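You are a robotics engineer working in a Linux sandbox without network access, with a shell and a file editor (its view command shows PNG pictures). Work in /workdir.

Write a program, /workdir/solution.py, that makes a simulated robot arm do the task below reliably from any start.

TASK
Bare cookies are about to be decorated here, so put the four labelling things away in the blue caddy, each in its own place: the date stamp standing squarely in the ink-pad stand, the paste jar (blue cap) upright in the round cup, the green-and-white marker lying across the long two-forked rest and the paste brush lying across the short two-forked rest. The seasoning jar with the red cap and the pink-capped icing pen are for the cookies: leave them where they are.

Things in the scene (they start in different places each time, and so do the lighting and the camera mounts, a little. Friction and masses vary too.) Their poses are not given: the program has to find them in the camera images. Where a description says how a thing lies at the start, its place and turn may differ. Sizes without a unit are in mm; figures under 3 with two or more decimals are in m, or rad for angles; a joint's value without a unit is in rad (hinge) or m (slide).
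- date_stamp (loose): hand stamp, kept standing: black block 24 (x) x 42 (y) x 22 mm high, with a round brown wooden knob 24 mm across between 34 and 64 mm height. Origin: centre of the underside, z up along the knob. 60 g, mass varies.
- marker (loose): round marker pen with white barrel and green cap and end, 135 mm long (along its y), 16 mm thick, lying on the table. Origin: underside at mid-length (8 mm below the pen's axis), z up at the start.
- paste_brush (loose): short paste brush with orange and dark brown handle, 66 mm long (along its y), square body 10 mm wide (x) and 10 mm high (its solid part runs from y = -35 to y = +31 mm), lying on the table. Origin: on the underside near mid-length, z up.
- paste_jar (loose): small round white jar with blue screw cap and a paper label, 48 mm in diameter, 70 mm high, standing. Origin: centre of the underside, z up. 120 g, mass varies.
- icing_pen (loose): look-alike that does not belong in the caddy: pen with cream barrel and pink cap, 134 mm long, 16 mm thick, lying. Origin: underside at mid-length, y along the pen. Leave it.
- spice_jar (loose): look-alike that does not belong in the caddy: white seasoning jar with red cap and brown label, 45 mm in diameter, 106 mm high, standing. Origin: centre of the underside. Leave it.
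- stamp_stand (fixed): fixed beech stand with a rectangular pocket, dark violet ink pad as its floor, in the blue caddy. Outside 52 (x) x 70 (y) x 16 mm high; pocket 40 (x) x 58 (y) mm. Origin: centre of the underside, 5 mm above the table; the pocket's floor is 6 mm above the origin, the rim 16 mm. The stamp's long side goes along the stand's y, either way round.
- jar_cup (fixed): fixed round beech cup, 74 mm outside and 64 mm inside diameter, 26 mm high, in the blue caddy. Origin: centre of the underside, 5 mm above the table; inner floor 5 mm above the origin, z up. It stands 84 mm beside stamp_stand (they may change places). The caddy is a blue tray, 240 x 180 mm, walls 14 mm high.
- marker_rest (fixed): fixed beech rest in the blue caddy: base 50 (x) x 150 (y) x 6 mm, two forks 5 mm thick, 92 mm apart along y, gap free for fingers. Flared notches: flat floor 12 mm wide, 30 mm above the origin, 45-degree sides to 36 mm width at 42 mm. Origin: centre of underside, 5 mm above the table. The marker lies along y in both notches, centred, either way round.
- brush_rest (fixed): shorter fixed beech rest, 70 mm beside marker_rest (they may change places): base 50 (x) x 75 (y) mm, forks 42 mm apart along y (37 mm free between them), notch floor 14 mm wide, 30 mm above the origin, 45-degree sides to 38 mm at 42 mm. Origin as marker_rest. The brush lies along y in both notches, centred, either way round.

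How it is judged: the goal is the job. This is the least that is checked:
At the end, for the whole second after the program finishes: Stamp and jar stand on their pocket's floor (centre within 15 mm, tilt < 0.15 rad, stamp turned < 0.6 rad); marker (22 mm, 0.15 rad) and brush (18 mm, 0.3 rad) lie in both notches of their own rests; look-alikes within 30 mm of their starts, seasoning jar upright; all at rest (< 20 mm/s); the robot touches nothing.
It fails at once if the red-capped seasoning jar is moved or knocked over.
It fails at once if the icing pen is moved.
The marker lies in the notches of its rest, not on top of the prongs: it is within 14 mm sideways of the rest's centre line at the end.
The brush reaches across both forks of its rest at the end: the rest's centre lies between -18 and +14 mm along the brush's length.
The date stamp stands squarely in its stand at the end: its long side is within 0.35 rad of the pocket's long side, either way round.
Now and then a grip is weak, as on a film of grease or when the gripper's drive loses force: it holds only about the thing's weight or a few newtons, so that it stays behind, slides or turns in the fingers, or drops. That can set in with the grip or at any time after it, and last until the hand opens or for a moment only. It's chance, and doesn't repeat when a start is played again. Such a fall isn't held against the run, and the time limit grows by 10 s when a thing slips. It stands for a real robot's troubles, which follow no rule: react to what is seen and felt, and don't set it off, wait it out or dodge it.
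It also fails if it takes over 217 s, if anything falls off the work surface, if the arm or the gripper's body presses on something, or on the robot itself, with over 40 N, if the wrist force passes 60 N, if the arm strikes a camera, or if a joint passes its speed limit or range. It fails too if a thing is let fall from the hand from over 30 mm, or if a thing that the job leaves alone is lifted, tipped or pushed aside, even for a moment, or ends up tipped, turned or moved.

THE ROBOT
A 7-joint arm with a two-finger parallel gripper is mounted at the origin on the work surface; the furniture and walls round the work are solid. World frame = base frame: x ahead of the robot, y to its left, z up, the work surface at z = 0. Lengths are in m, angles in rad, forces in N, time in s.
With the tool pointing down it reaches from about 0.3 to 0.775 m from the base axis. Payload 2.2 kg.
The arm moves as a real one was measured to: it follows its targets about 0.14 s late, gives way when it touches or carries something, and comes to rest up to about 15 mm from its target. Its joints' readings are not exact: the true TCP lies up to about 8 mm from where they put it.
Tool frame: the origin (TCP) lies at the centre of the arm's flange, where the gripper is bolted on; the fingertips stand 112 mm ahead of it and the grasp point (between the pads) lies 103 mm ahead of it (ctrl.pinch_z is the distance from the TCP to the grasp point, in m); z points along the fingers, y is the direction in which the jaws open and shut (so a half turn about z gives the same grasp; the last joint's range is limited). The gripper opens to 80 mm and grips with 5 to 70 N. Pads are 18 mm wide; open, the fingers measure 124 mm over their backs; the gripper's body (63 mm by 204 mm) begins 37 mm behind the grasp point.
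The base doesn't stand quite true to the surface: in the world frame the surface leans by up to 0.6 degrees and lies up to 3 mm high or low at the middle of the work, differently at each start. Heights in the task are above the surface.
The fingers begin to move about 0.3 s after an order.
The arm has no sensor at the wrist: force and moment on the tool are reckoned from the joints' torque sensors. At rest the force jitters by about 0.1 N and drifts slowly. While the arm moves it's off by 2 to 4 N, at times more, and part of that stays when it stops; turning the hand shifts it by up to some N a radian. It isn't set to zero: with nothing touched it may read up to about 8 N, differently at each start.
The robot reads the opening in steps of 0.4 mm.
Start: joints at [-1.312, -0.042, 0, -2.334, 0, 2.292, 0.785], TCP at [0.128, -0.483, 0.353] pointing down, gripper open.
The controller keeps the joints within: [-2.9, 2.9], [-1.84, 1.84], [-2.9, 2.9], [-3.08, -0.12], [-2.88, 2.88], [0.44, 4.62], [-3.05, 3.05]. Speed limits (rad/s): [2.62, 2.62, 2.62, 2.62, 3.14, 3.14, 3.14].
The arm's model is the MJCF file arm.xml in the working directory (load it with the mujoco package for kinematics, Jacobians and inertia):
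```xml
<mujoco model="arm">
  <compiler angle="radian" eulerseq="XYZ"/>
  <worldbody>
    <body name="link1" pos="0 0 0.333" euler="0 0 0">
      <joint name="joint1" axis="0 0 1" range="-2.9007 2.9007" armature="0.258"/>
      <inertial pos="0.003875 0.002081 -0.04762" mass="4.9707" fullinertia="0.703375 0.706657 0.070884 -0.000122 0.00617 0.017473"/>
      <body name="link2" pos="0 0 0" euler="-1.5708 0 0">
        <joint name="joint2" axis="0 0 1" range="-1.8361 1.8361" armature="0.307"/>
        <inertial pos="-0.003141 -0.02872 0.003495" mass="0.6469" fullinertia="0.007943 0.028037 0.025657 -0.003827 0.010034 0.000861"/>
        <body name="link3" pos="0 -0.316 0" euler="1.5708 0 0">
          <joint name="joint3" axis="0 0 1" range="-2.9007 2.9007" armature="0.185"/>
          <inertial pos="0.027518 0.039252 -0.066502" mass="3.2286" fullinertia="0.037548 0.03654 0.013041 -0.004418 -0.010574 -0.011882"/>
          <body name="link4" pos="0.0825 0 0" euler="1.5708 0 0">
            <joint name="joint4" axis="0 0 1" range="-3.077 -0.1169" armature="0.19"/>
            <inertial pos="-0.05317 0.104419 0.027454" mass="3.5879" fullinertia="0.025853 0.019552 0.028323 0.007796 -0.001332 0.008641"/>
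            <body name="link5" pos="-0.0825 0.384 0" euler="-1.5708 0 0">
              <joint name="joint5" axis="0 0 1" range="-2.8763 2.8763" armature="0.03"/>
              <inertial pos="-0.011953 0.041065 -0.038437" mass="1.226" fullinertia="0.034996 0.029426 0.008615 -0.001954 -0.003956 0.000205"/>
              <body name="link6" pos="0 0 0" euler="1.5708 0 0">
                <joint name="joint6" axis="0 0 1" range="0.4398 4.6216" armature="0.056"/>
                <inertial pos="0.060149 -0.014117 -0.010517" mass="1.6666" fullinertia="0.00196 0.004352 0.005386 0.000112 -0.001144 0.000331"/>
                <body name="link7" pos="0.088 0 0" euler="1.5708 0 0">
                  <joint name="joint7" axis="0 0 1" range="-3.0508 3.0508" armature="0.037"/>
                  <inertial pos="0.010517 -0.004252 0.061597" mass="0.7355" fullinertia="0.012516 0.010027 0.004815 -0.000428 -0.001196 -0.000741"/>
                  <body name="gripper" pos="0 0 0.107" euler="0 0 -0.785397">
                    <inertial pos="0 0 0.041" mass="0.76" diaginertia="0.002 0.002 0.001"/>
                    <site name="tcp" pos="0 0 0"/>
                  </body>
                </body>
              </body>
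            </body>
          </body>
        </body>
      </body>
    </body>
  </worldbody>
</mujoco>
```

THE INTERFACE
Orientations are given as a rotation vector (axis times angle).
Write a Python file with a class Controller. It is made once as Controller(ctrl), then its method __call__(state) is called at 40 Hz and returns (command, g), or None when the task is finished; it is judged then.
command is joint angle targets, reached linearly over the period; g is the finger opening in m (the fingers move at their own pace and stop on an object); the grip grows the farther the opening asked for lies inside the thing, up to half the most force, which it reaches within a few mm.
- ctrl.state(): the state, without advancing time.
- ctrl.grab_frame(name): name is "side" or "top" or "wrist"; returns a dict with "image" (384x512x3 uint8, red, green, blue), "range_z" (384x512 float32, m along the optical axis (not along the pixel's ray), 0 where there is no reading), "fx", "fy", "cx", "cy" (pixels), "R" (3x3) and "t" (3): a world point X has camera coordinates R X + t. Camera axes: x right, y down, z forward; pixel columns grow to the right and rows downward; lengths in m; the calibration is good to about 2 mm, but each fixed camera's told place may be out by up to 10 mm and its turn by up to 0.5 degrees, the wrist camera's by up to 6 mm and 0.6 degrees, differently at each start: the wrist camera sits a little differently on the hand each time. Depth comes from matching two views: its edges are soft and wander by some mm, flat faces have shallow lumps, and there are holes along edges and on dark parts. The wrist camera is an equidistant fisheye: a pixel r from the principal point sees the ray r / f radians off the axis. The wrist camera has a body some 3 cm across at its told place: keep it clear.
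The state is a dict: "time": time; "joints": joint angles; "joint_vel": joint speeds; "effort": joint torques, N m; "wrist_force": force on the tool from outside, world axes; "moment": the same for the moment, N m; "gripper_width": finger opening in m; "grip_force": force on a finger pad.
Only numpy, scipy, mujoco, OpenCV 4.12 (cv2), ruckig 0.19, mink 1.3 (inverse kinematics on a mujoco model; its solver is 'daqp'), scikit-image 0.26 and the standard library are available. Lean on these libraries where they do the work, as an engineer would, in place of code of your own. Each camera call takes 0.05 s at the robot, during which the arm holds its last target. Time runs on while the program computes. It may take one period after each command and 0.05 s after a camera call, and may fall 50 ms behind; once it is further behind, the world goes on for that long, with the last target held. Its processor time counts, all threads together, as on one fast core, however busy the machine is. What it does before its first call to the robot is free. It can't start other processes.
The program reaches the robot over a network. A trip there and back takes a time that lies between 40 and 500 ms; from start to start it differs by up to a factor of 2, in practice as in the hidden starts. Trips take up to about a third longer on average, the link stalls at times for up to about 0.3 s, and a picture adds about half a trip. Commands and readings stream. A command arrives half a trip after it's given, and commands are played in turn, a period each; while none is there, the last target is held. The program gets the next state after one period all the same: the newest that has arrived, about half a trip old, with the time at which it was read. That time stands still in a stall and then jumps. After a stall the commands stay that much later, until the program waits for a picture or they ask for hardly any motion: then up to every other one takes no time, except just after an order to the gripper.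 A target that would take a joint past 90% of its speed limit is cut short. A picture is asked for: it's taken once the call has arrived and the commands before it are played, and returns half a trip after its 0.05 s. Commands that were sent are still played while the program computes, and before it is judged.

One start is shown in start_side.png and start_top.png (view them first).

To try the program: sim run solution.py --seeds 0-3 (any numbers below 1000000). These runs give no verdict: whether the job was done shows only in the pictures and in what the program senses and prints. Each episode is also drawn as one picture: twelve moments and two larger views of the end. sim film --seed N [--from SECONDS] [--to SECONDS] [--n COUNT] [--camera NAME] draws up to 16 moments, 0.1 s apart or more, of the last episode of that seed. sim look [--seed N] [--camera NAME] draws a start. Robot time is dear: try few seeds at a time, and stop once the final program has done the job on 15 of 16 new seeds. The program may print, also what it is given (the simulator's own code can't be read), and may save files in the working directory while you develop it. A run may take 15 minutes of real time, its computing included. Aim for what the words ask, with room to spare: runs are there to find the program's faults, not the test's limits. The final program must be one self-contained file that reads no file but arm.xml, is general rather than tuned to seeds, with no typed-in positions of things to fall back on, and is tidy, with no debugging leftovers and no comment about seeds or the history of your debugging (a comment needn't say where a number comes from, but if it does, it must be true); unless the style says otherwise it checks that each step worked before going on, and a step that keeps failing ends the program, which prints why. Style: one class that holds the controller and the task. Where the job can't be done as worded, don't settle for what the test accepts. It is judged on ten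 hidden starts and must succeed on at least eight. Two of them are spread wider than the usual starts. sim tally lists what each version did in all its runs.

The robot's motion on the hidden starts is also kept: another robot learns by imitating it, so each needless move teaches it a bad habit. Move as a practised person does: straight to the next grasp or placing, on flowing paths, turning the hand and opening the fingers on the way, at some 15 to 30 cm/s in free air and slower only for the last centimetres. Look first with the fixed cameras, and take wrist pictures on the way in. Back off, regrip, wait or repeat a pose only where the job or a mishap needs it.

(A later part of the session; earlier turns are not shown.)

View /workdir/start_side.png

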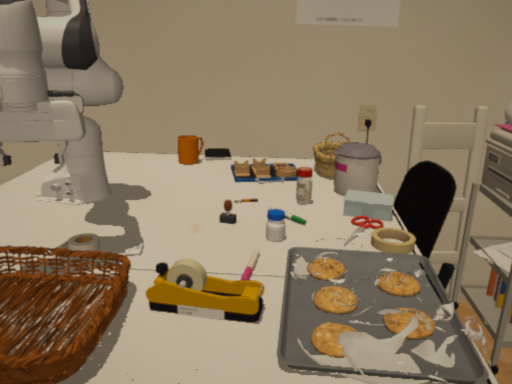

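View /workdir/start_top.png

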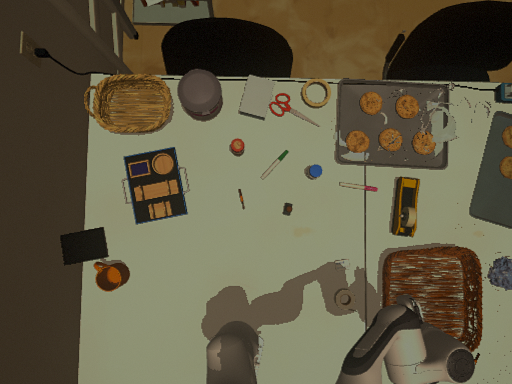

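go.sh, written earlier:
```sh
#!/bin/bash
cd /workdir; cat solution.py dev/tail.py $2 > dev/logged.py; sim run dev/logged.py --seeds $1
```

```bash
cd /workdir && wc -l solution.py && sed -n 1,420p solution.py
```

```bash
cd /workdir && sed -n 420,760p solution.py
```

```bash
cd /workdir && sed -n 760,1100p solution.py; ls dev; cat dev/go.sh dev/fault.py dev/t8.py
```

```text
1189 solution.py
"""Put the stamp, the paste jar, the marker and the brush away in the blue caddy.

The top camera gives a map of the table. Each grasp and each placing is then aimed with one
wrist picture taken on the way in, and checked by feel and by sight.

Positions are in the robot's frame, with z counted from the table. A thing's pose is (p, R).
A hand pose is [x, y, z, yaw, pitch] of the grasp point; the jaws always shut horizontally.
"""
from itertools import product
from types import SimpleNamespace

import cv2
import mink
import mujoco
import numpy as np
import ruckig
from scipy.interpolate import BSpline
from scipy.ndimage import gaussian_filter1d, maximum_filter1d
from scipy.optimize import least_squares
from scipy.spatial import KDTree
from scipy.spatial.transform import Rotation
from skimage.feature import peak_local_max

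DT = 1 / 40
ATTEMPTS = 6

# Motion
SPEED, ACCEL, JERK = 0.27, 0.9, 5.0
JOINT_SPEEDS = np.array([1.2, 1.2, 1.2, 1.2, 1.5, 1.5, 1.7])
BEND_ACCEL = 1.3
JOINT_MARGIN = 0.07
PATH_CLEARANCE = 0.025
GRASP_CLEARANCE = 0.015
LEAST_CLEARANCE = 0.002
BLOCKED_FORCE = 10.0
TIP_GAP = 0.0015
MOST_TILT = 1.05
REGRASP_COST = 15.0
UNREACHABLE = -1.0
FIRM_GRIP = 15.0
FULL_OPENING = 0.08
MAP_ERROR = 0.035

# The arm's servo, modelled as joint and tool springs with dampers and dry friction
JOINT_SPRING = np.diag([40.0, 30, 50, 25, 35, 25, 10])
JOINT_DAMPER = np.diag([5.0, 6, 5, 5.6, 3, 2.3, 1])
TOOL_SPRING = np.diag([400.0, 400, 400, 15, 15, 15])
TOOL_DAMPER = np.diag([37.0, 37, 37, 2, 2, 2])
FRICTION = np.array([0.92, 1.5, 0.6, 0.8, 1.05, 0.48, 0.4])
FRICTION_BIAS = np.array([0.17, -1.3, 0.0, 0.44, 0.0, 0.08, 0.08])

PAD_HALF = 0.0088
VIEW_SPAN = (-0.2, 0.78)    # the wrist camera's clear view, from straight ahead towards the fingers
UP = np.array([0.0, 0, 1, 0, 0])


def ramp(value, low, high):
    return np.clip((value - low) / (high - low), 0, 1)


def wrap(angle, period=2 * np.pi):
    return (angle + period / 2) % period - period / 2


def turn(yaw, pitch=0.0, roll=0.0):
    return Rotation.from_euler("ZYX", [yaw, pitch, roll]).as_matrix()


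def heading(direction):
    return np.arctan2(direction[1], direction[0])


def hand_frame(pose):
    return pose[:3], turn(pose[3], pose[4], np.pi)


def to_local(points, frame):
    return (points - frame[0]) @ frame[1]


def to_world(points, frame):
    return points @ frame[1].T + frame[0]


def release_opening(width):
    return min(width + 0.022, FULL_OPENING)


def thin_out(count, most):
    """Indices of at most `most` items, evenly spread but at no regular stride."""
    if count <= most:
        return np.arange(count)
    return ((np.arange(most) + np.arange(most) * 0.618034 % 1) * count / most).astype(int)


# Shapes are signed distance functions of points (..., 3) in metres; their sizes are given in mm.

def outside(*excess):
    return (np.sqrt(sum(np.maximum(e, 0) ** 2 for e in excess))
            + np.minimum(np.maximum.reduce(excess), 0))


def box(*spans):
    centre, half = np.mean(spans, 1) / 1000, np.ptp(spans, 1) / 2000
    return lambda p: outside(*(abs(p[..., i] - centre[i]) - half[i] for i in range(3)))


def rod(axis, low, high, radius, rounding=0.0):
    centre, half, r, edge = np.array([(low + high) / 2, (high - low) / 2, radius, rounding]) / 1000
    return lambda p: outside(abs(p[..., axis] - centre) - half + edge,
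                             np.hypot(p[..., axis - 1], p[..., axis - 2]) - r + edge) - edge


def union(*shapes):
    return lambda p: np.minimum.reduce([shape(p) for shape in shapes])


def hollow(shape, cut):
    return lambda p: np.maximum(shape(p), -cut(p))


def moved(shape, offset):
    return lambda p: shape(p - offset)


def section(shape, height):
    """The shape's outline at one height, extended up and down."""
    return lambda p: shape(p * (1, 1, 0) + (0, 0, height))


def mirrored(shape):
    return lambda p: shape(np.stack([p[..., 0], abs(p[..., 1]), p[..., 2]], -1))


def rest_shape(length, spacing, notch):
    def above_notch(p):
        rise = p[..., 2] - 0.035
        return np.maximum(-rise, (abs(p[..., 0]) - notch / 2000 - rise) / np.sqrt(2))
    fork = box((-25, 25), (spacing / 2 - 2.5, spacing / 2 + 2.5), (5, 47))
    return union(box((-25, 25), (-length / 2, length / 2), (-20, 11)), mirrored(hollow(fork, above_notch)))


def hand_shape(opening, closed=None):
    """The hand about the grasp point, with the space its fingers sweep on their way to `closed`."""
    half, inner = opening * 500, (closed or opening) * 500
    return mirrored(union(box((-9.5, 9.5), (inner, half + 14), (-37, 9)),
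                          box((-10, 10), (inner, half + 19), (-37, -6)),
                          box((-11, 11), (inner, half + 26), (-40, -16)),
                          box((-33, 33), (-105, 105), (-300, -37)),
                          box((0, 95), (-24, 24), (-300, -65))))


def skin(shape, reach, step):
    """Grid points just inside the surface of a shape."""
    axes = [np.arange(-r, r + step / 2, step) for r in reach]
    grid = np.stack(np.meshgrid(*axes), -1).reshape(-1, 3)
    distance = shape(grid)
    return grid[(distance < step / 8) & (distance > -step * 7 / 8)]


def make_thing(name, parts, surface=None, slides=(0,), endwise=None, **facts):
    """`parts` are (tint, shape); the first one's tint marks the thing out, around `anchor`.

    `surface` is the portion that shows cleanly in depth, `area` and `mark_area` are what the thing
    and its first part cover from above, `rest` is the origin's height on the table, `grip` the
    place on the axis to hold it by, and `slides` are the shifts from there that are worth trying.
    `endwise` is the solid length of a bar short enough to be taken by its two ends.
    """
    shape = union(*(part for _, part in parts))
    return SimpleNamespace(name=name, parts=parts, shape=shape, surface=surface or shape,
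                           skin=skin(shape, [0.072] * 3, 0.003), pose=None, in_hand=None, grasp=None,
                           disturbed=False, attempts=0, slides=slides, endwise=endwise, **facts)


def make_things():
    """Bars have their origin on their axis, along x; standing things under their axis, along z."""
    return [
        make_thing("marker", [("green", rod(0, 23, 67.5, 7.5)), ("pale_or_green", rod(0, -67.5, 23, 7.5))],
                   anchor=(0.045, 0, 0), area=20e-4, mark_area=7e-4, axis=0, length=0.132, width=0.016, mass=0.01,
                   rest=0.008, grip=0.0, slides=(0, -0.012, 0.012, -0.024, 0.024, -0.062, 0.062)),
        make_thing("brush", [("warm", rod(0, -9, 11, 4.8)),
                             ("sticklike", union(rod(0, 11, 36.5, 4.8), rod(0, -36.5, -9, 4)))],
                   surface=rod(0, -14, 36.5, 4.8, 3),
                   anchor=(0.001, 0, 0), area=6e-4, mark_area=2e-4, axis=0, length=0.073, width=0.010, mass=0.01,
                   rest=0.005, grip=0.0, slides=(0, -0.024, 0.024), endwise=0.066),
        make_thing("stamp", [("dark_raised", rod(2, 33, 64, 11.5, 11)),
                             ("dark_raised", union(box((-21, 21), (-12, 12), (0, 22)), rod(2, 22, 36, 5)))],
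                   anchor=(0, 0, 0.03), area=10e-4, mark_area=3e-4, axis=2, width=0.024, mass=0.06,
                   rest=0.0, grip=0.049),
        make_thing("jar", [("blue", rod(2, 50, 70, 20.5)),
                           ("pale", union(rod(2, 0, 46, 24, 4), rod(2, 40, 50, 20)))],
                   anchor=(0, 0, 0.06), area=14e-4, mark_area=9e-4, axis=2, width=0.048, mass=0.12,
                   rest=0.0, grip=0.043),
    ]


def make_caddy(marker_x, brush_x, cup_y):
    """One arrangement of the caddy; `seats` are the origins of the things once put away."""
    at = {"marker": (marker_x, 0, 0), "brush": (brush_x, 0, 0),
          "jar": (0.065, cup_y, 0), "stamp": (0.065, -cup_y, 0)}
    wood = union(
        moved(rest_shape(150, 92, 12), at["marker"]),
        moved(rest_shape(75, 42, 14), at["brush"]),
        moved(hollow(rod(2, -20, 31, 37), rod(2, 10, 99, 32)), at["jar"]),
        moved(hollow(box((-26, 26), (-35, 35), (-20, 21)), box((-20, 20), (-29, 29), (11, 99))), at["stamp"]))
    pad = moved(box((-20, 20), (-29, 29), (-99, 99)), at["stamp"])
    tray = hollow(box((-120, 120), (-90, 90), (0, 14)), box((-115, 115), (-85, 85), (5, 99)))
    shape = union(wood, tray)
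    points = skin(shape, (0.12, 0.092, 0.048), 0.004)
    heights = {"marker": 0.0435, "brush": 0.040, "jar": 0.010, "stamp": 0.011}
    bases = section(wood, 0.0)
    parts = [("violet", pad), ("warm", hollow(bases, pad)),
             ("dark", hollow(box((-120, 120), (-90, 90), (-99, 99)), bases))]
    return SimpleNamespace(
        name="caddy", parts=parts, shape=shape, surface=shape, wood=wood,
        skin=points[points[:, 2] > 0.007], anchor=np.add(at["stamp"], (0, 0, 0.011)), area=0.04, mark_area=4e-4,
        seats={name: np.add(at[name], (0, 0, heights[name])) for name in at}, axis=2, pose=None)


class Controller:
    def __init__(self, ctrl):
        self.ctrl = ctrl
        self.model = mujoco.MjModel.from_xml_path("arm.xml")
        self.data = mujoco.MjData(self.model)
        self.config = mink.Configuration(self.model)
        self.tool_task = mink.FrameTask("tcp", "site", 1.0, 1.0, lm_damping=1e-2)
        self.posture_task = mink.PostureTask(self.model, cost=[0, 0, 0.05, 0, 0, 0, 0])
        self.posture_task.set_target(np.zeros(7))
        self.range_limit = mink.ConfigurationLimit(self.model, min_distance_from_limits=0.04)
        self.speed_limit = mink.VelocityLimit(self.model, {f"joint{i + 1}": 1.25 * speed
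                                                           for i, speed in enumerate(JOINT_SPEEDS)})

        self.things = make_things()
        self.layouts = [make_caddy(*rests, cup_y) for rests in ((-0.018, -0.088), (-0.088, -0.018))
                        for cup_y in (0.042, -0.042)]
        self.caddy = None
        self.clutter = None             # points of everything else on the table
        self.map_shift = np.zeros(3)    # from the top camera's frame to the arm's
        self.floor = 0.0                # the table's z near the hand, as the joints reckon it
        self.mount = None               # the wrist camera's told pose on the hand
        self.mount_error = np.zeros(3)

        self.state = None
        self.pose = self.home = None    # commanded hand pose
        self.recent = None              # the last two joint references
        self.drag = np.zeros(7)         # the way each joint last moved, -1 to 1
        self.opening = FULL_OPENING
        self.free_force = 0.0           # the upward force read with nothing touched
        self.held = None
        self.put_away = []
        self.script = self.run()

    def __call__(self, state):
        self.state = state
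        try:
            return next(self.script), self.opening
        except StopIteration:
            print("Done: all four things are in their places.")
        except RuntimeError as reason:
            print(f"Stopped: {reason}.")
        return None

    def say(self, text):
        print(f"{self.state['time']:5.1f} s  {text}")

    # ------------------------------------------------------------------ the task

    def run(self):
        self.survey()
        while len(self.put_away) < len(self.things):
            thing, plan = self.choose_next()
            thing.attempts += 1
            if thing.attempts > ATTEMPTS:
                raise RuntimeError(f"the {thing.name} is not in its place after {ATTEMPTS} attempts")
            if (yield from self.attempt(thing, plan)) or (yield from self.recover(thing)):
                self.put_away.append(thing)
                self.say(f"the {thing.name} is in its place")
            if len(self.put_away) == len(self.things):
                yield from self.withdraw()

    def survey(self):
        """Calibrate the wrist camera and map the table, before anything moves."""
        joints = self.state["joints"]
        self.recent = [joints, joints]
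        self.pose = self.home = self.measured_pose()
        self.calibrate_wrist()
        for _ in range(3):
            view = self.top_view()
            missing = self.map_table(view)
            if not missing:
                return
        raise RuntimeError(f"the top camera does not find the {missing}")

    def choose_next(self):
        """Bars first, as the hand is lowest over the rests, unless another thing is in their way."""
        waiting = [t for t in self.things if t not in self.put_away]
        waiting.sort(key=lambda t: (not t.disturbed, t.axis, np.linalg.norm(t.pose[0] - self.pose[:3])
                                    - np.linalg.norm(t.pose[0] - self.caddy.pose[0])))
        options = []
        for thing in waiting:
            plan = self.plan_grasp(thing, self.obstacles([thing]))
            if plan.clearance == UNREACHABLE:
                raise RuntimeError(f"the {thing.name} lies out of reach")
            hindrance = plan.cost - self.plan_grasp(thing, self.obstacles(waiting)).cost
            options.append((hindrance, thing, plan))
            if hindrance < 1.0:
                break
        return min(options, key=lambda option: option[0])[1:]

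    def attempt(self, thing, plan):
        """Go to the thing, look at it closely and put it away; true if it ends up in its place."""
        look = plan.pose.copy()
        look[2] = max(look[2] + 0.068, to_world(thing.skin, thing.pose)[:, 2].max() + 0.04)
        look[2] += 0.9 * np.linalg.norm((look[:3] - thing.pose[0])[:2])
        look[4] = np.clip(look[4], -0.3, 0.3)
        yield from self.travel(look, plan.opening)

        view = self.wrist_view()
        if thing.disturbed:
            self.see_caddy(view)
        pose = self.locate(thing, view, near=thing.pose)
        if pose is None:
            self.say(f"the {thing.name} is not where it was seen")
            return False
        if not thing.disturbed and np.linalg.norm(pose[0] - thing.pose[0]) < MAP_ERROR:
            self.shift_map(pose[0] - thing.pose[0])
        thing.pose = pose
        return self.is_seated(thing) or ((yield from self.pick(thing, view)) and (yield from self.place(thing)))

    def pick(self, thing, view):
        plan = self.plan_grasp(thing, self.neighbours(thing, view), aimed=True)
        if plan.clearance < LEAST_CLEARANCE:
            self.say(f"no room for the hand at the {thing.name}")
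            return False

        self.opening, thing.grasp = plan.opening, plan
        if not (yield from self.lower(plan.pose, close=True)):
            self.say(f"the fingers met something above the {thing.name}")
            return False
        if not (yield from self.grip(thing)):
            return False
        thing.in_hand = self.hold_of(thing, thing.pose, hand_frame(self.measured_pose()))
        self.held = thing
        return True

    def grip(self, thing):
        """Close the fingers; true once they press firmly on something as wide as the thing."""
        opening = thing.grasp.opening
        for _ in range(3):
            self.opening = 0.0
            start = moved_at = self.state["time"]
            width = opening
            while self.state["time"] < start + 2.0:
                yield self.command(self.pose)
                if abs(self.state["gripper_width"] - width) > 0.0006:
                    width, moved_at = self.state["gripper_width"], self.state["time"]
                stopped = width < opening - 0.003 and self.state["time"] > moved_at + 0.2
                if stopped or self.state["grip_force"] > FIRM_GRIP:
                    break
            if abs(self.state["gripper_width"] / thing.grasp.width - 1) > 0.35:
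                self.say(f"the fingers did not close on the {thing.name}")
                return False
            if self.state["grip_force"] > FIRM_GRIP:
                return True
            self.say(f"the grip on the {thing.name} is weak")
            yield from self.open_fingers(opening)
        return False

    def open_fingers(self, opening):
        self.opening = opening
        yield from self.hold(0.5)

    def place(self, thing):
        width = thing.grasp.width
        for _ in range(3):
            plan = self.plan_placing(thing, thing.in_hand, width, self.obstacles([thing]), self.pose[3])
            if plan.clearance < 0:
                break
            yield from self.travel(plan.pose + 0.05 * UP)
            if self.grip_lost():
                break
            view = self.wrist_view()
            if self.grip_lost():
                break
            if not (self.see_caddy(view) and self.see_in_hand(thing, view)):
                self.say(f"the {thing.name} and its place are not seen clearly")
                continue
            plan = self.plan_placing(thing, thing.in_hand, width, self.obstacles([thing]), self.pose[3], aimed=True)
            if plan.clearance < 0:
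                break
            if (yield from self.lower(plan.pose - 0.001 * UP)) and (yield from self.arrive(plan.pose)):
                yield from self.release(thing)
                return self.see_in_place(thing)
            if self.grip_lost():
                break
            self.say(f"the {thing.name} did not go down into its place")
        if not self.grip_lost():
            self.say(f"the {thing.name} cannot be seated from this hold")
            yield from self.put_aside(thing)
        if self.grip_lost():
            self.say(f"the {thing.name} slipped from the fingers")
        return False

    def release(self, thing):
        hand = hand_frame(self.measured_pose())
        thing.pose = (to_world(thing.in_hand[0], hand), hand[1] @ thing.in_hand[1])
        self.held = None
        yield from self.open_fingers(release_opening(thing.grasp.width))

    def put_aside(self, thing):
        """Set the thing down on a free patch of table, the right way up if the hand allows."""
        spots = np.array([(r * np.cos(a), r * np.sin(a)) for r, a in product(
            np.arange(0.42, 0.63, 0.04), np.arange(-0.8, 0.8, 0.06))])
        free = KDTree(self.obstacles([thing])[:, :2]).query(spots)[0]
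        spot = spots[np.argmax(8 * np.minimum(free, 0.14) - np.linalg.norm(spots - self.pose[:2], axis=1))]
        yaw, _ = self.wrist_yaw(spot, self.pose[3])
        load = to_world(thing.skin, thing.in_hand)
        for pitch in (np.clip(self.levelling_pitch(thing, thing.in_hand), -MOST_TILT, MOST_TILT), 0.0):
            height = max(-(load @ turn(yaw, pitch, np.pi)[2]).min(), self.tip_depth(pitch) + TIP_GAP)
            pose = np.r_[spot, height, yaw, pitch]
```

```text
            pose = np.r_[spot, height, yaw, pitch]
            if self.reachable(pose):
                break
        yield from self.travel(pose + 0.04 * UP)
        if not self.grip_lost():
            yield from self.lower(pose)
        if not self.grip_lost():
            yield from self.release(thing)

    def recover(self, thing):
        """After a mishap, find the thing again; true if it has come to lie in its place."""
        self.held = None
        thing.disturbed = True
        if self.opening == 0:
            self.opening = thing.grasp.opening
            if self.state["gripper_width"] > 0.004:
                yield from self.open_fingers(self.opening)
        yield from self.rise_to(0.12)
        view = self.wrist_view()
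        self.see_caddy(view)
        pose = self.locate(thing, view)
        if pose is not None:
            thing.pose = pose
            return self.is_seated(thing)
        pose = self.locate(thing, view, rough=True) or self.locate(thing, self.top_view())
        if pose is None:
            yield from self.travel(self.home)
            pose = self.locate(thing, self.top_view()) or self.locate(thing, self.top_view())
        if pose is None:
            raise RuntimeError(f"the {thing.name} is lost from sight")
        thing.pose = pose
        return False

    def withdraw(self):
        """Lift the hand clear and make sure that nothing has left its place."""
        yield from self.rise_to(0.14)
        view = self.wrist_view()
        for thing in list(self.put_away):
            if self.sees_through(thing, view) and not (yield from self.recover(thing)):
                self.say(f"the {thing.name} has left its place")
                self.put_away.remove(thing)

    def grip_lost(self):
        return self.held is not None and self.state["gripper_width"] < 0.5 * self.held.grasp.width

    def is_seated(self, thing):
        offset = to_local(thing.pose[0], self.caddy.pose) - self.caddy.seats[thing.name]
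        frame = self.caddy.pose[1].T @ thing.pose[1]
        tilt = np.arcsin(abs(frame[2, 0])) if thing.axis == 0 else np.arccos(min(frame[2, 2], 1))
        twist = 0 if thing.name == "jar" else wrap(heading(frame[:, 0]) - np.pi / 2, np.pi)
        return bool(np.all(abs(offset) < (0.010, 0.010, 0.005)) and tilt < 0.1 and abs(twist) < 0.2)

    # ------------------------------------------------------------------ grasps and placings

    def obstacles(self, leave_out):
        bodies = [t for t in self.things if t not in leave_out] + [self.caddy]
        return np.vstack([self.clutter] + [to_world(b.skin[::2], b.pose) for b in bodies])

    def neighbours(self, thing, view):
        """Obstacles to a grasp: what the wrist camera sees, and the tall ones on the map."""
        seen = self.around(view.points, thing.pose[0])
        seen = seen[(seen[:, 2] > 0.007) & (hand_shape(self.opening)(to_local(seen, view.hand)) > 0.01)]
        seen = seen[thing.shape(to_local(seen, thing.pose)) > 0.007]
        seen = seen[thin_out(len(seen), 2000)]
        seen = seen[KDTree(seen).query(seen, 5)[0][:, -1] < 0.006]
        known = self.obstacles([thing])
        return np.vstack([seen, known[known[:, 2] > 0.02]])

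    @staticmethod
    def around(points, centre):
        return points[np.linalg.norm(points[:, :2] - centre[:2], axis=1) < 0.2]

    @staticmethod
    def tip_depth(pitch):
        return PAD_HALF * (np.cos(pitch) + abs(np.sin(pitch)))

    def clearance(self, pose, opening, width, points):
        """Room between the open hand and the points that reach higher than its fingertips."""
        points = points[points[:, 2] > pose[2] - self.tip_depth(pose[4]) - 0.001]
        return hand_shape(opening, width)(to_local(points, hand_frame(pose))).min(initial=0.1)

    @staticmethod
    def crowding(clearance):
        lack = np.maximum(GRASP_CLEARANCE - clearance, 0) / 0.004
        return lack ** 2 + 50 * (clearance < LEAST_CLEARANCE)

    @staticmethod
    def turning(angle, aimed):
        """The cost of turning the hand; once it is over its goal there is no way left to turn on."""
        return 3 * abs(angle) if aimed else 0.2 * abs(angle) + 0.15 * angle ** 2

    def wrist_yaw(self, position, yaw):
        """The yaw nearest to `yaw` that the last joint can take at a position, and how far off it is."""
        straight = heading(position) + np.pi / 4
        angle = wrap(yaw - straight)
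        if abs(angle) > np.pi - 0.04:
            angle = np.copysign(angle, self.pose[3] - straight)
        limit = self.model.jnt_range[6, 1] - JOINT_MARGIN
        possible = straight + np.clip(angle, -limit, limit)
        return possible, abs(wrap(possible - yaw))

    def reachable(self, pose):
        """Whether the hand clears the table in a pose, and the joints can get it there."""
        body_corners = np.array([(-0.033, 0, -0.037), (0.033, 0, -0.037)])
        camera = self.mount[0] + self.mount_error
        heights = to_world(np.vstack([body_corners, camera]), hand_frame(pose))[:, 2] - (0, 0, 0.021)
        if heights.min() < 0.004:
            return False
        if abs(pose[4]) < 0.1 and 0.3 < np.hypot(*pose[:2]) < 0.76:
            return True
        joints = self.recent[-1]
        for step in np.linspace(self.pose, pose, 12):
            joints = self.solve(step, joints)
        low, high = self.model.jnt_range.T
        return (np.linalg.norm(self.measured_pose(joints)[:3] - pose[:3]) < 0.001
                and np.minimum(joints - low, high - joints).min() > JOINT_MARGIN)

    def grasp_options(self, thing, aimed):
        """(cost, hand pose, width of the thing between the pads) for every way to take it, cheapest first."""
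        position, frame = thing.pose
        axis = frame[:, thing.axis]
        toppled = thing.axis == 2 and axis[2] < 0.98
        if thing.axis == 2 and not toppled:
            yaws = self.pose[3] + np.radians(np.arange(0, 360, 15))
        else:
            yaws = heading(axis) + np.array([0, np.pi])
        pitches = np.radians([0, -15, 15, -30, 30] + [-40, 40, -50, 50] * bool(toppled))
        ways = [(*way, thing.width) for way in product(yaws, pitches, thing.slides)]
        if thing.endwise and abs(axis[2]) < 0.1:
            ways += [(yaw + np.pi / 2, 0.0, 0.0, thing.endwise) for yaw in yaws]

        options = []
        for yaw, pitch, slide, width in ways:
            centre = position + (thing.grip + slide) * axis
            yaw, skew = self.wrist_yaw(centre, yaw)
            lowest = self.tip_depth(pitch) + TIP_GAP
            centre[2] = max(centre[2] + (lowest - thing.rest) * (thing.axis == 0), lowest)
            cost = self.turning(yaw - self.pose[3], aimed) + 5 * abs(pitch) + 50 * abs(slide) + 15 * skew
            cost += 15 * np.linalg.norm((centre - self.pose[:3])[:2]) * aimed
            options.append((cost + 1.5 * (width != thing.width), np.r_[centre, yaw, pitch], width))
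        return sorted(options, key=lambda option: option[0])

    def plan_grasp(self, thing, points, aimed=False):
        """The cheapest grasp in turning, tilting and crowding, counting the placing that follows."""
        points = self.around(points, thing.pose[0])
        at_caddy = self.around(self.obstacles([thing]), self.caddy.pose[0])
        gaps = np.array((0.024, 0.018, 0.012, 0.008) if thing.axis == 0 else (0.032, 0.022, 0.014))
        best = SimpleNamespace(cost=np.inf, clearance=UNREACHABLE)
        for cost, pose, width in self.grasp_options(thing, aimed):
            if cost >= best.cost:
                break
            openings = np.minimum(width + gaps, FULL_OPENING)
            rooms = np.array([self.clearance(pose, opening, width, points) for opening in openings])
            tightness = self.crowding(rooms) + 0.04 / (openings - width) - 0.04 / gaps[0]
            k = tightness.argmin()
            cost += tightness[k]
            if cost >= best.cost or not self.reachable(pose):
                continue
            hold = self.hold_of(thing, thing.pose, hand_frame(pose))
            cost += min(self.plan_placing(thing, hold, width, at_caddy, pose[3]).cost, REGRASP_COST)
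            if cost < best.cost:
                best = SimpleNamespace(cost=cost, clearance=rooms[k], pose=pose, width=width, opening=openings[k])
        return best

    @staticmethod
    def hold_of(thing, pose, hand):
        """A thing's pose in the hand, where the pads have centred it and squared up its axis."""
        position, frame = to_local(pose[0], hand), hand[1].T @ pose[1]
        axis = frame[:, thing.axis]
        squared = axis * ((0, 1, 0) if abs(axis[1]) > 0.7 else (1, 0, 1))
        return position * (1, 0, 1), Rotation.align_vectors(squared, axis)[0].as_matrix() @ frame

    @staticmethod
    def levelling_pitch(thing, in_hand):
        """The hand's pitch at which a held bar is level, or a held standing thing upright."""
        x, y, z = in_hand[1][:, thing.axis] * (1, -1, -1)
        pitch = wrap(np.arctan2(z, x), np.pi) if thing.axis == 0 else np.arctan2(-x, z)
        return 0.0 if abs(pitch) < 0.06 or abs(y) > 0.7 else pitch

    def plan_placing(self, thing, in_hand, width, points, from_yaw, aimed=False):
        """The hand pose that seats a thing, given how it sits in the hand."""
        pitch = self.levelling_pitch(thing, in_hand)
        if thing.name == "jar":
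            yaws = from_yaw + np.radians(np.arange(0, 360, 15))
        else:
            yaws = (heading(self.caddy.pose[1][:, 1]) - heading(turn(0, pitch, np.pi) @ in_hand[1][:, 0])
                    + np.array([0, np.pi]))
        seat = to_world(self.caddy.seats[thing.name], self.caddy.pose)
        yaws = [self.wrist_yaw(seat, yaw) for yaw in yaws]
        yaws = [yaw for yaw, skew in yaws if skew < (0.06 if aimed else 0.001)]

        best = SimpleNamespace(cost=np.inf, clearance=UNREACHABLE)
        for yaw in sorted(yaws, key=lambda yaw: abs(yaw - from_yaw)):
            cost = self.turning(yaw - from_yaw, aimed) + 5 * pitch ** 2
            if cost >= best.cost or abs(pitch) > MOST_TILT:
                break
            pose = np.r_[seat - turn(yaw, pitch, np.pi) @ in_hand[0], yaw, pitch]
            room = self.clearance(pose, release_opening(width), width, points)
            cost += self.crowding(room + 0.006) + 50 * (room < LEAST_CLEARANCE)
            if cost < best.cost and self.reachable(pose):
                best = SimpleNamespace(cost=cost, clearance=room, pose=pose)
        return best

    # ------------------------------------------------------------------ motion

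    def travel(self, goal, opening=None):
        """Arch over to `goal`, as low as is safe, setting the fingers to `opening` once clear."""
        start, goal = self.pose, goal.copy()
        points = self.obstacles([self.held])
        width = self.held.grasp.width if self.held else max(self.opening, opening or 0)
        body = hand_shape(width)
        load = self.held and (lambda p: self.held.shape(to_local(p, self.held.in_hand)))
        shape = union(body, load) if load else body

        def room(pose):
            return shape(to_local(self.around(points, pose), hand_frame(pose))).min(initial=0.1)

        while room(goal) < 0.8 * PATH_CLEARANCE and goal[2] < 0.25:
            goal[2] += 0.01
        rise = 0.0
        while room(start + rise * UP) < 0.5 * PATH_CLEARANCE and rise < 0.15:
            rise += 0.01
        span = np.linalg.norm((goal - start)[:2])
        if span > 0.03 and start[2] < 0.07:
            rise = max(rise, 0.02)
        height = max(goal[2] + min(0.025, 0.2 * span), start[2] + rise + min(0.04, 0.3 * span) if rise else 0)
        for extra in np.arange(0, 0.2, 0.015):
            cruise = height + extra
            way = [start + (goal - start) * share for share in (0.25, 0.6, 1.0)]
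            for point in way[:2]:
                point[2] = max(cruise, point[2])
            way[2][:2] += 0.1 * (start - goal)[:2]
            way[2][2] = min(cruise, goal[2] + 0.025 + extra)
            straight_up = min(rise + 0.03 + extra, cruise - start[2])
            lift = [start + z * UP for z in (rise / 2, rise, straight_up)] if rise else []
            corners = [start, *lift, *way, goal]
            samples = self.spline(corners)(np.linspace(0.3 if rise else 0.1, 0.95, 16))
            if all(room(pose) > min(PATH_CLEARANCE, 0.01 + 0.4 * np.linalg.norm((pose - start)[:2]),
                                    0.015 + 0.4 * np.linalg.norm((pose - goal)[:2])) for pose in samples):
                break

        def watch():
            if opening is not None and (not rise or self.pose[2] > start[2] + rise):
                self.opening = opening
            return self.grip_lost()

        yield from self.follow(corners, stop=watch)
        self.opening = self.opening if opening is None else opening

    def lower(self, goal, close=False):
        """Come down on `goal`, lining up early and landing softly; false if something is in the way."""
        drop = self.pose[2] - goal[2]
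        if abs(goal[3] - self.pose[3]) > 0.5 or np.linalg.norm((goal - self.pose)[:2]) > 0.04:
            yield from self.travel(goal + drop * UP)
        corners = [self.pose] + [goal + share * drop * UP for share in (0.8, 0.6, 0.45, 0.25, 0)]
        self.free_force = self.state["wrist_force"][2]

        def watch():
            if self.blocked() or self.grip_lost():
                return True
            if close and self.pose[2] < goal[2] + 0.007:   # the fingers take a moment to respond
                self.opening = 0.0
            return False

        if (yield from self.follow(corners, watch, soft=True)):
            return True
        yield from self.rise_to(self.measured_pose()[2] if self.blocked() else 0)
        return False

    def rise_to(self, height):
        if height > self.pose[2] + 0.002:
            yield from self.follow([self.pose, self.pose + (height - self.pose[2]) * UP])

    def blocked(self):
        return self.state["wrist_force"][2] - self.free_force > BLOCKED_FORCE

    def arrive(self, goal):
        """True once the joints report the hand at `goal`, false if it stays short of it."""
        start = self.state["time"]
        while self.state["time"] < start + 1.2 and not self.blocked() and not self.grip_lost():
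            error = self.measured_pose()[:3] - goal[:3]
            if error[2] < 0.003 and np.hypot(*error[:2]) < 0.006:
                return True
            yield self.command(self.pose)
        return False

    def hold(self, seconds):
        for _ in range(round(seconds / DT)):
            yield self.command(self.pose)

    @staticmethod
    def spline(corners):
        degree = min(3, len(corners) - 1)
        knots = np.r_[[0] * degree, np.linspace(0, 1, len(corners) - degree + 1), [1] * degree]
        return BSpline(knots, np.array(corners), degree)

    def follow(self, corners, stop=lambda: False, soft=False):
        """Glide along the spline through `corners`. If `stop` fires, brake and return false."""
        path = self.spline(corners)
        u = np.linspace(0, 1, 401)
        poses, first, second = path(u), path(u, 1), path(u, 2)
        pace = np.linalg.norm(first[:, :3], axis=1) + 1e-6
        bend = np.linalg.norm(np.cross(first[:, :3], second[:, :3]), axis=1) / pace
        joints = [self.recent[-1]]
        for pose in poses[20::20]:
            joints.append(self.solve(pose, joints[-1]))
        spin = np.repeat((abs(np.diff(joints, axis=0)) / JOINT_SPEEDS).max(1), 20) / u[20]
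        limit = np.maximum(np.r_[spin, spin[-1]], np.sqrt(bend / BEND_ACCEL)) * SPEED
        if soft:
            pace = pace / np.interp(poses[:, 2] - poses[-1, 2], (0.008, 0.06), (0.35, 1))
        # The path is stretched where it must be taken slowly, and the stretched path run at one speed.
        stretch = gaussian_filter1d(np.maximum(pace, maximum_filter1d(limit, 25)), 12, mode="nearest")
        along = np.r_[0, np.cumsum(stretch[1:] + stretch[:-1])] * u[1] / 2

        timer, now, then = ruckig.Ruckig(1, DT), ruckig.InputParameter(1), ruckig.OutputParameter(1)
        now.current_position, now.target_position = [0.0], [along[-1]]
        now.max_velocity, now.max_acceleration, now.max_jerk = [SPEED], [ACCEL], [JERK]
        result, stopped = ruckig.Result.Working, False
        while result == ruckig.Result.Working:
            if not stopped and stop():
                stopped = True
                now.control_interface = ruckig.ControlInterface.Velocity
            result = timer.update(now, then)
            then.pass_to_input(now)
            yield self.command(path(np.interp(then.new_position[0], along, u)))
        yield from self.hold(2 * DT)
        return not stopped

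    def command(self, pose):
        """Joint targets for a hand pose, led by as much as the servo would otherwise lag and stick."""
        self.pose = pose
        before, joints = self.recent
        after = self.solve(pose, joints, timed=True)
        self.recent = [joints, after]
        velocity = (after - before) / (2 * DT)
        acceleration = np.clip((after - 2 * joints + before) / DT ** 2, -5, 5)
        self.drag = np.clip(self.drag + np.clip((after - joints) / 0.0008, -0.5, 0.5), -1, 1)

        self.data.qpos[:] = joints
        mujoco.mj_forward(self.model, self.data)
        jacobian, torque = np.zeros((6, 7)), np.zeros(7)
```

```text
        jacobian, torque = np.zeros((6, 7)), np.zeros(7)
        mujoco.mj_jacSite(self.model, self.data, jacobian[:3], jacobian[3:], 0)
        mujoco.mj_mulM(self.model, self.data, torque, acceleration)
        torque += (JOINT_DAMPER + jacobian.T @ TOOL_DAMPER @ jacobian) @ velocity
        torque += FRICTION * self.drag + FRICTION_BIAS
        if self.held:
            torque += jacobian[2] * 9.81 * self.held.mass
        lead = np.linalg.solve(JOINT_SPRING + jacobian.T @ TOOL_SPRING @ jacobian, torque)
        return np.clip(joints + lead, *(self.model.jnt_range + (0.02, -0.02)).T)

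    def solve(self, pose, joints, timed=False):
        """Joints for a hand pose, from `joints`; if `timed`, no farther than they may go in a period."""
        limits = [self.range_limit] + [self.speed_limit] * timed
        position, frame = hand_frame(pose)
        flange = position + (0, 0, self.floor) - self.ctrl.pinch_z * frame[:, 2]
        self.tool_task.set_target(mink.SE3.from_rotation_and_translation(mink.SO3.from_matrix(frame), flange))
        self.config.update(joints)
        for _ in range(2):
            step = mink.solve_ik(self.config, [self.tool_task, self.posture_task], DT / 2, "daqp",
                                 damping=1e-5, limits=limits)
            self.config.integrate_inplace(step, DT / 2)
        return self.config.q.copy()

    def tool_frame(self, joints):
        """The grasp point and the hand's axes in the robot's frame."""
        self.data.qpos[:] = joints
        mujoco.mj_kinematics(self.model, self.data)
        frame = self.data.site_xmat[0].reshape(3, 3).copy()
        return self.data.site_xpos[0] + self.ctrl.pinch_z * frame[:, 2], frame

    def measured_pose(self, joints=None):
        position, frame = self.tool_frame(self.state["joints"] if joints is None else joints)
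        return np.r_[position - (0, 0, self.floor), heading(frame[:, 0]), -np.arcsin(frame[2, 0])]

    # ------------------------------------------------------------------ pictures

    @staticmethod
    def rays(frame, fisheye):
        """Each pixel's ray at unit depth along the optical axis."""
        rows, columns = np.indices(frame["range_z"].shape, dtype=np.float32)
        x, y = (columns - frame["cx"]) / frame["fx"], (rows - frame["cy"]) / frame["fy"]
        if fisheye:
            angle = np.hypot(x, y) + 1e-9
            x, y = x * np.tan(angle) / angle, y * np.tan(angle) / angle
        return np.dstack([x, y, np.ones_like(x)])

    def wrist_cloud(self, frame, stride):
        """Points about the grasp point, with their colours and sizes, without the smeared edges."""
        depth = frame["range_z"]
        known = (depth > 0).astype(np.uint8)
        kernel = np.ones((3, 3), np.uint8)
        jump = cv2.dilate(depth, kernel) - cv2.erode(np.where(known, depth, np.float32(9)), kernel)
        keep = np.zeros(depth.shape, bool)
        keep[::stride, ::stride] = True
        keep &= (depth > 0.04) & (jump < 0.003 + 0.03 * depth)
        points = self.wrist_rays[keep] * depth[keep, None]
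        area = (points ** 2).sum(1) * (stride / frame["fx"]) ** 2
        return to_world(points, self.mount) - self.mount_error, frame["image"][keep].astype(float), area

    def calibrate_wrist(self):
        """Find how far the wrist camera sits from its told place, by where it sees the finger pads."""
        frame = self.ctrl.grab_frame("wrist")
        hand = self.tool_frame(self.state["joints"])
        self.mount = (to_local(-frame["R"].T @ frame["t"], hand), hand[1].T @ frame["R"].T)
        self.wrist_rays = self.rays(frame, fisheye=True)
        points, colours, _ = self.wrist_cloud(frame, 1)
        half = self.state["gripper_width"] / 2
        tips = np.all(abs(abs(points) - (0, half + 0.006, 0)) < 0.022, axis=1)
        if tips.sum() < 500:
            raise RuntimeError("the wrist camera does not see the fingers")
        shade = colours[tips].sum(1)
        pads = points[tips][shade < np.percentile(shade, (10, 90)).mean()]
        pad = mirrored(box((-8.8, 8.8), (half * 1000, 70), (-9, 9)))
        guess = np.median(pads, axis=0) - (0.005, 0, -0.007)
        guess[1] = np.percentile(pads[:, 1], (10, 90)).mean()
        self.mount_error = least_squares(lambda error: pad(pads - error), guess,
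                                         loss="cauchy", f_scale=0.0007, x_scale=0.001).x

    @staticmethod
    def fit_table(points, centre, gates):
        """Slope and height at `centre` of the lowest large plane among the points."""
        basis = np.c_[points[:, :2] - centre[:2], np.ones(len(points))]
        plane = np.array([0, 0, np.percentile(points[:, 2], 30)])
        for gate in gates:
            above = points[:, 2] - basis @ plane
            on = (above < gate) & (above > -2 * gate)
            normal = basis[on].T @ basis[on] + np.diag([0.02, 0.02, 0])
            plane = np.linalg.solve(normal, basis[on].T @ points[on, 2])
        return plane

    @staticmethod
    def make_view(points, colours, area, noise, thin_dark):
        """The points that differ from the bare table, with how well each fits every tint (0 to 1)."""
        table = abs(points[:, 2]) < noise
        white = np.percentile(colours[table if table.sum() > 200 else slice(None)], 65, axis=0)
        r, g, b = (colours / white).T
        total = r + g + b + 0.15
        raised = ramp(points[:, 2], noise, 2 * noise)
        dark = 1 - ramp(np.max([r, g, b], axis=0), 0.7, 0.9)
        red = ramp((r - g) / total, 0.3, 0.42)
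        towards_cyan = ramp((g - r) / np.maximum(b - r, 0.05), 0.08, 0.22)
        tints = {
            "raised": raised, "dark": dark,
            "green": ramp((g - np.maximum(r, b)) / total, 0.03, 0.07),
            "warm": ramp((r - b) / total, 0.08, 0.18) * ramp((g - b) / np.maximum(r - b, 0.05), 0.15, 0.3),
            "blue": ramp((b - r) / total, 0.1, 0.2) * towards_cyan * ramp(points[:, 2], 0.015, 0.022),
            "violet": ramp((b - g) / total, 0.06, 0.12) * (1 - towards_cyan) * (b > r),
            "pale": raised * ramp(-np.ptp([r, g, b], axis=0) / total, -0.16, -0.1) * ramp(total, 0.7, 1.1),
            "sticklike": np.maximum(thin_dark, raised * dark) * (1 - red),
        }
        tints["pale_or_green"] = np.maximum(tints["pale"], tints["green"])
        tints["dark_raised"] = dark * ramp(points[:, 2], 0.01, 0.016) * (1 - tints["blue"]) * (1 - tints["green"])
        keep = np.max([tint for name, tint in tints.items() if name != "dark"], axis=0) > 0.2
        keep |= total < 1.4
        return SimpleNamespace(points=points[keep], area=area[keep], noise=noise,
                               tints={name: tint[keep] for name, tint in tints.items()})

    def top_view(self):
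        frame = self.ctrl.grab_frame("top")
        self.state = self.ctrl.state()
        depth, known = frame["range_z"], (frame["range_z"] > 0).astype(np.float32)
        for size in ((5, 5), (31, 31)):
            around = cv2.blur(known, size)
            filled = cv2.blur(depth, size) / np.maximum(around, 1e-3)
            depth = np.where((known == 0) & (around > 0.1), filled, depth)
            known = (depth > 0).astype(np.float32)
        depth = cv2.medianBlur(depth, 3)
        points = (self.rays(frame, fisheye=False) * depth[..., None] - frame["t"]) @ frame["R"]
        radius = np.hypot(points[..., 0], points[..., 1])
        arm = cv2.dilate(((points[..., 2] > 0.2) & (depth > 0)).astype(np.uint8), np.ones((9, 9), np.uint8))
        keep = (arm == 0) & (radius > 0.22) & (radius < 0.95) & (points[..., 0] > 0.1)
        keep &= (points[..., 2] > -0.04) & (points[..., 2] < 0.2)
        grey = frame["image"].mean(2, dtype=np.float32) + 1
        backdrop = cv2.morphologyEx(grey, cv2.MORPH_CLOSE, np.ones((7, 7), np.uint8))

        points = points[keep]
        plane = self.fit_table(points[::5], np.zeros(2), (0.012, 0.007, 0.005, 0.004))
        points[:, 2] -= points[:, :2] @ plane[:2] + plane[2]
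        view = self.make_view(points + self.map_shift, frame["image"][keep].astype(float),
                              (depth[keep] / frame["fx"]) ** 2, 0.0045, ramp(1 - grey / backdrop, 0.1, 0.3)[keep])
        view.close, view.eye = False, -frame["R"].T @ frame["t"]
        return view

    def wrist_view(self):
        """A wrist picture; it also tells where the table lies under the hand."""
        frame = self.ctrl.grab_frame("wrist")
        self.state = self.ctrl.state()
        axes = frame["R"].T @ self.mount[1].T
        hand = (-frame["R"].T @ frame["t"] - axes @ self.mount[0], axes)
        points, colours, area = self.wrist_cloud(frame, 2)
        keep = (np.linalg.norm(points, axis=1) < 0.3)
        near = keep & (points[:, 2] < 0.015)
        keep[near] = hand_shape(self.state["gripper_width"])(points[near]) > 0.0015
        points, colours, area = to_world(points[keep], hand), colours[keep], area[keep]

        off_caddy = np.any(abs(to_local(points, self.caddy.pose)[:, :2]) > (0.135, 0.12), axis=1)
        table = points[off_caddy & (abs(points[:, 2] - self.floor) < 0.025)]
        if len(table) > 1500:
            plane = self.fit_table(table[thin_out(len(table), 4000)], hand[0], (0.005, 0.003, 0.002, 0.0015))
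            points[:, 2] -= (points[:, :2] - hand[0][:2]) @ plane[:2]
            self.pose = self.pose + (self.floor - plane[2]) * UP
            self.floor = plane[2]
        points[:, 2] -= self.floor
        view = self.make_view(points, colours, area, 0.002, 0.0)
        view.close, view.hand, view.frame = True, (hand[0] - (0, 0, self.floor), axes), frame
        view.eye = to_world(self.mount[0], view.hand)
        return view

    # ------------------------------------------------------------------ finding things

    def map_table(self, view):
        """Find the caddy and the things in the top view; returns the name of any that is missing."""
        level = [turn(yaw) for yaw in np.radians(np.arange(0, 360, 5))]
        score, pose, caddy = max((self.match(c, view, level, [c.anchor[2]], 2, 0) + (c,) for c in self.layouts[:2]),
                                 key=lambda match: match[0])
        if score < 0.4:
            return "caddy"
        pose = self.align_outline(caddy, view, pose)
        wood = to_local(view.points[view.tints["warm"] > 0.5], pose)
        self.caddy = max(self.layouts, key=lambda layout: np.sum(section(layout.wood, 0.0)(wood) < 0.002))
        self.caddy.pose = self.align_outline(self.caddy, view, pose)
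        other = (view.points[:, 2] > 0.01) & ~self.on_caddy(view)
        for thing in self.things:
            thing.pose = self.locate(thing, view)
            if thing.pose is None:
                return thing.name
            plan = to_local(view.points, thing.pose)
            other &= (np.hypot(*plan[:, :2].T) > 0.036) if thing.axis == 2 else (thing.shape(plan) > 0.009)
        self.clutter = view.points[other]
        return None

    def on_caddy(self, view):
        local = to_local(view.points, self.caddy.pose)
        on = np.all(abs(local) < (0.13, 0.1, 0.06), axis=1)
        if view.close or any(thing.disturbed for thing in self.things):
            on[on] = self.caddy.shape(local[on]) < 1.25 * view.noise
        return on

    @staticmethod
    def subset(view, keep):
        return SimpleNamespace(points=view.points[keep], area=view.area[keep], noise=view.noise,
                               tints={name: tint[keep] for name, tint in view.tints.items()},
                               close=view.close, eye=view.eye)

    @staticmethod
    def towards(view, points, distance):
        """Points moved along their rays towards the camera."""
        rays = view.eye - points
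        return points + distance * rays / np.linalg.norm(rays, axis=1, keepdims=True)

    def locate(self, thing, view, near=None, rough=False):
        """The pose of a thing in a view, or None. An undisturbed thing is taken to rest as it should."""
        keep = ~self.on_caddy(view) & (np.hypot(*view.points[:, :2].T) < 0.87)
        if near is not None:
            keep &= np.linalg.norm(view.points - near[0], axis=1) < 0.13
        for other in self.things if thing.disturbed else self.put_away:
            if other is not thing:
                keep[keep] = other.shape(to_local(view.points[keep], other.pose)) > 0.005
        rest = self.subset(view, keep)
        if thing.disturbed:
            apart = KDTree(self.clutter).query(rest.points, distance_upper_bound=0.007)[0] > 0.007
            rest.tints[thing.parts[0][0]] *= apart
        yaws = np.radians(np.arange(0, 360, 10))
        if not thing.disturbed:
            frames, heights = [turn(yaw) for yaw in yaws], [thing.rest + thing.anchor[2]]
        elif thing.axis == 0:
            frames, heights = [turn(*angles) for angles in product(yaws, np.radians([0, -15, 15, -30, 30]))], None
        else:
            rolls = np.radians((0, 45, 90, 135) if thing.name == "stamp" else (0,))
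            frames, heights = [turn(yaw, np.radians(lean)) @ turn(roll) for yaw, lean, roll
                               in product(yaws[::2], (0, 25, 55, 90, 110), rolls)], None
        score, pose = self.match(thing, rest, frames, heights, 3 if view.close else 12, 0.6)
        if score < 0.3:
            return None
        if rough or not view.close:
            return self.align_outline(thing, rest, pose)
        points = rest.points[rest.points[:, 2] > 0.003]
        guesses = [pose, (pose[0], pose[1] @ turn(np.pi))] if thing.name == "brush" else [pose]
        fits = [self.align_surface(thing, points, guess, view, tilting=thing.disturbed) for guess in guesses]
        return max(filter(None, fits), default=None,
                   key=lambda fit: np.sum(abs(thing.surface(to_local(points, fit))) < 0.001))

    def match(self, body, view, frames, heights, seeds, aloofness):
        """Try a body in all `frames` at the likeliest spots of its own tint; returns (score, pose).

        Points score where a part of their tint covers them, and cost where they crowd round the body.
        """
        mark = view.tints[body.parts[0][0]] * view.area
        if not mark.any():
            return 0.0, None
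        cell, corner = 0.004, view.points[:, :2].min(0) - 0.04
        index = ((view.points[:, :2] - corner) / cell).astype(int)
        crowd = np.maximum(view.tints["warm"], view.tints["raised"])
        own, others = np.zeros((2, *(index.max(0) + 11)), np.float32)
        np.add.at(own, tuple(index.T), mark / cell ** 2)
        np.add.at(others, tuple(index.T), crowd * view.area / cell ** 2)
        blobs = cv2.GaussianBlur(own, (0, 0), 2.5) / (0.1 + aloofness * cv2.GaussianBlur(others, (0, 0), 8)) ** 2
        peaks = peak_local_max(blobs, min_distance=5, threshold_abs=0.3, num_peaks=seeds)

        frames = np.array(frames)
        arms = body.skin[thin_out(len(body.skin), 300)] - body.anchor
        lowest = -(frames[:, 2] @ arms.T).min(1)
        reach = np.linalg.norm(arms, axis=1).max() + 0.02
        best = (0.0, None)
        for spot in corner + (peaks + 0.5) * cell:
            for _ in range(3):
                weight = mark * (np.linalg.norm(view.points[:, :2] - spot, axis=1) < 0.035) + 1e-15
                *spot, top = np.average(view.points, axis=0, weights=weight)
            near = np.flatnonzero(np.linalg.norm(view.points[:, :2] - spot, axis=1) < reach)
            picked = near[thin_out(len(near), 500 if heights else 250)]
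            area = view.area[picked] * len(near) / max(len(picked), 1) / body.area
            for height in heights or top - np.array([0, 0.007, 0.014]):
                levels = np.full(len(frames), height) if heights else np.maximum(height, lowest)
                anchors = np.c_[np.tile(spot, (len(frames), 1)), levels]
                local = (view.points[picked] - anchors[:, None]) @ frames + body.anchor
                gaps = [shape(local) - 0.002 for _, shape in body.parts]
                covered = [ramp(-gap, -0.003, 0.001) * view.tints[tint][picked]
                           for gap, (tint, _) in zip(gaps, body.parts)]
                if view.close:      # what lies just in front of a seen point must be air
                    ahead = (self.towards(view, view.points[picked], 0.005) - anchors[:, None]) @ frames + body.anchor
                    covered = covered * ramp(body.shape(ahead), -0.004, 0)
                gap = np.min(gaps, axis=0)
                scores = (np.max(covered, axis=0) @ area * ramp(covered[0] @ area, 0, body.mark_area / body.area / 2)
                          - aloofness * ((gap > 0.004) & (gap < 0.02)) @ (area * crowd[picked]))
                k = scores.argmax()
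                if scores[k] > best[0]:
                    best = (scores[k], (anchors[k] - frames[k] @ body.anchor, frames[k]))
        return best

    @staticmethod
    def adjust(pose, misfit, free, softness):
        """Move a pose along its `free` axes (x, y, z and turns about them) to least misfit."""
        def moved_by(values):
            step = np.zeros(6)
            step[free] = values
            return pose[0] + step[:3], Rotation.from_rotvec(step[3:] / 0.04).as_matrix() @ pose[1]
        fit = least_squares(lambda values: np.r_[misfit(moved_by(values)), 0.15 * values], np.zeros(len(free)),
                            loss="soft_l1", f_scale=softness, x_scale=0.002, ftol=1e-3, max_nfev=12)
        return moved_by(fit.x)

    def align_outline(self, body, view, pose):
        """Slide and turn a body on the table until its parts cover the points of their tints."""
        local = to_local(view.points, pose)
        near = np.flatnonzero(np.linalg.norm(local, axis=1) < 0.17)
        groups = []
        for tint, shape in body.parts:
            own = near[(view.tints[tint][near] > 0.5) & (shape(local[near]) < 0.01)]
            groups.append((shape, view.points[own[thin_out(len(own), 600)]]))
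        return self.adjust(pose, lambda p: np.concatenate([np.maximum(shape(to_local(points, p)), 0)
                                                           for shape, points in groups]), [0, 1, 5], 0.002)

    def align_surface(self, body, points, pose, view, tilting, gates=(0.009, 0.004, 0.002, 0.0015)):
        """Fit the side of a body that faces the wrist camera to its points; None if they disagree."""
        points = points[np.linalg.norm(points - pose[0], axis=1) < 0.17]
        points = points[thin_out(len(points), 5000)]
        nearer = self.towards(view, points, 0.001)

        def gaps_and_facing(pose):
            gaps = body.surface(to_local(points, pose))
            return abs(gaps), body.surface(to_local(nearer, pose)) > gaps - 0.0003

        for gate in gates:
            gaps, facing = gaps_and_facing(pose)
            own = points[(gaps < gate) & facing]
            if len(own) < 50:
                return None
            own = own[thin_out(len(own), 900)]
            pose = self.adjust(pose, lambda p: body.surface(to_local(own, p)),
                               [0, 1, 2, 3, 4, 5] if tilting else [0, 1, 2, 5], gate / 4)
        gaps, facing = gaps_and_facing(pose)
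        if np.sum((gaps < 0.0015) & facing) < 0.55 * np.sum(gaps < 0.005):
            return None
        return self.centre_bar(body, points, pose, view.hand) if body.axis == 0 else pose

    def centre_bar(self, bar, points, pose, hand):
        """Fix a bar's position along its axis by those of its ends that the wrist camera can see."""
        position, axis = pose[0], pose[1][:, 0]
        local = to_local(points, pose)
        on = (np.hypot(local[:, 1], local[:, 2]) < bar.width / 2 + 0.002) & (abs(local[:, 0]) < bar.length * 0.8)
        ends = np.sort(local[on, 0])[[2, -3]]
        slides = ends - np.array([-0.5, 0.5]) * bar.length
cap.py
ed.py
f1.py
fault.py
go.sh
id.py
id2.py
logged.py
off.py
pick.py
plan.py
plot.py
regress.py
replay.py
show.py
survey.py
t1.py
t2.py
t3.py
t4.py
t5.py
t6.py
t7.py
t8.py
tail.py
util.py
v.py
v2.py
v3.py
v4.py
v5.py
v6.py
#!/bin/bash
cd /workdir; cat solution.py dev/tail.py $2 > dev/logged.py; sim run dev/logged.py --seeds $1

_Logged=Controller
class Controller(_Logged):
    """Test only: let things go at chosen points of the carry. FAULTS: name -> [(metres left to the seat, seconds, extra opening)]"""
    _until=0; _n=0
    def __call__(s,st):
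        r=super().__call__(st); s._n+=1
        if r is None: return r
        if s.held and FAULTS.get(s.held.name) and s._n>s._until:
            left,dur,extra=FAULTS[s.held.name][0]
            if np.linalg.norm((to_world(s.caddy.seats[s.held.name],s.caddy.pose)-s.pose[:3])[:2])<left:
                FAULTS[s.held.name].pop(0); s._until=s._n+int(dur*40); s._g=st['gripper_width']+extra; s.say(f'   INJECT {s.held.name} at {s.pose[:3]*1000}')
        return (r[0],s._g) if s._n<s._until else r
from replay import *
from scipy.spatial.transform import Rotation as Ro
rows=[]
for k,ts in (('fbbd5d',(39.6,50,55.3,81.8)),('c175d0',(43.2,45.2,52.1))):
    c,F,fr,log=load(k)
    for tt in ts:
        i=int(np.argmin([abs(f['state']['time']-tt) for f in fr])); T=at(c,F,i); t=T['stamp']; t.disturbed=True; v=c.wrist_view(); c.see_caddy(v)
        t0=time.process_time()
        if fr[i]['held']:
            ok=c.see_in_hand(t,v); p=(S.to_world(t.in_hand[0],v.hand),v.hand[1]@t.in_hand[1]); frame=(v.hand[0],S.turn(c.pose[3]))
        else:
            m0=c.match
            def m(*a): r=m0(*a); return r
            c.match=m; p=c.locate(t,v); del c.match; ok=p is not None
            if p is None: print(k,tt,None); continue
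            frame=(p[0]+.03*p[1][:,2],S.turn(S.heading(p[1][:,2])))
        print(k,tt,ok,p[0],p[1][:,2],'%.2f'%(time.process_time()-t0))
        P=S.to_local(v.points[~c.on_caddy(v)],frame); P=P[np.linalg.norm(P,axis=1)<.07]; M=S.to_local(S.to_world(t.skin,p),frame)
        A=np.vstack([M,P]); C=np.vstack([np.tile([255,150,0],(len(M),1)),np.zeros((len(P),3))]).astype(np.uint8)
        rows.append([scat(A,C,a,((-60,60),(-60,40)),4) for a in ((0,2),(0,1))])
rows+=[[rows[0][0]*0]]*(len(rows)%2)
cv2.imwrite('pics/a.png',tile([rows[i]+rows[i+1] for i in range(0,len(rows),2)]))
```

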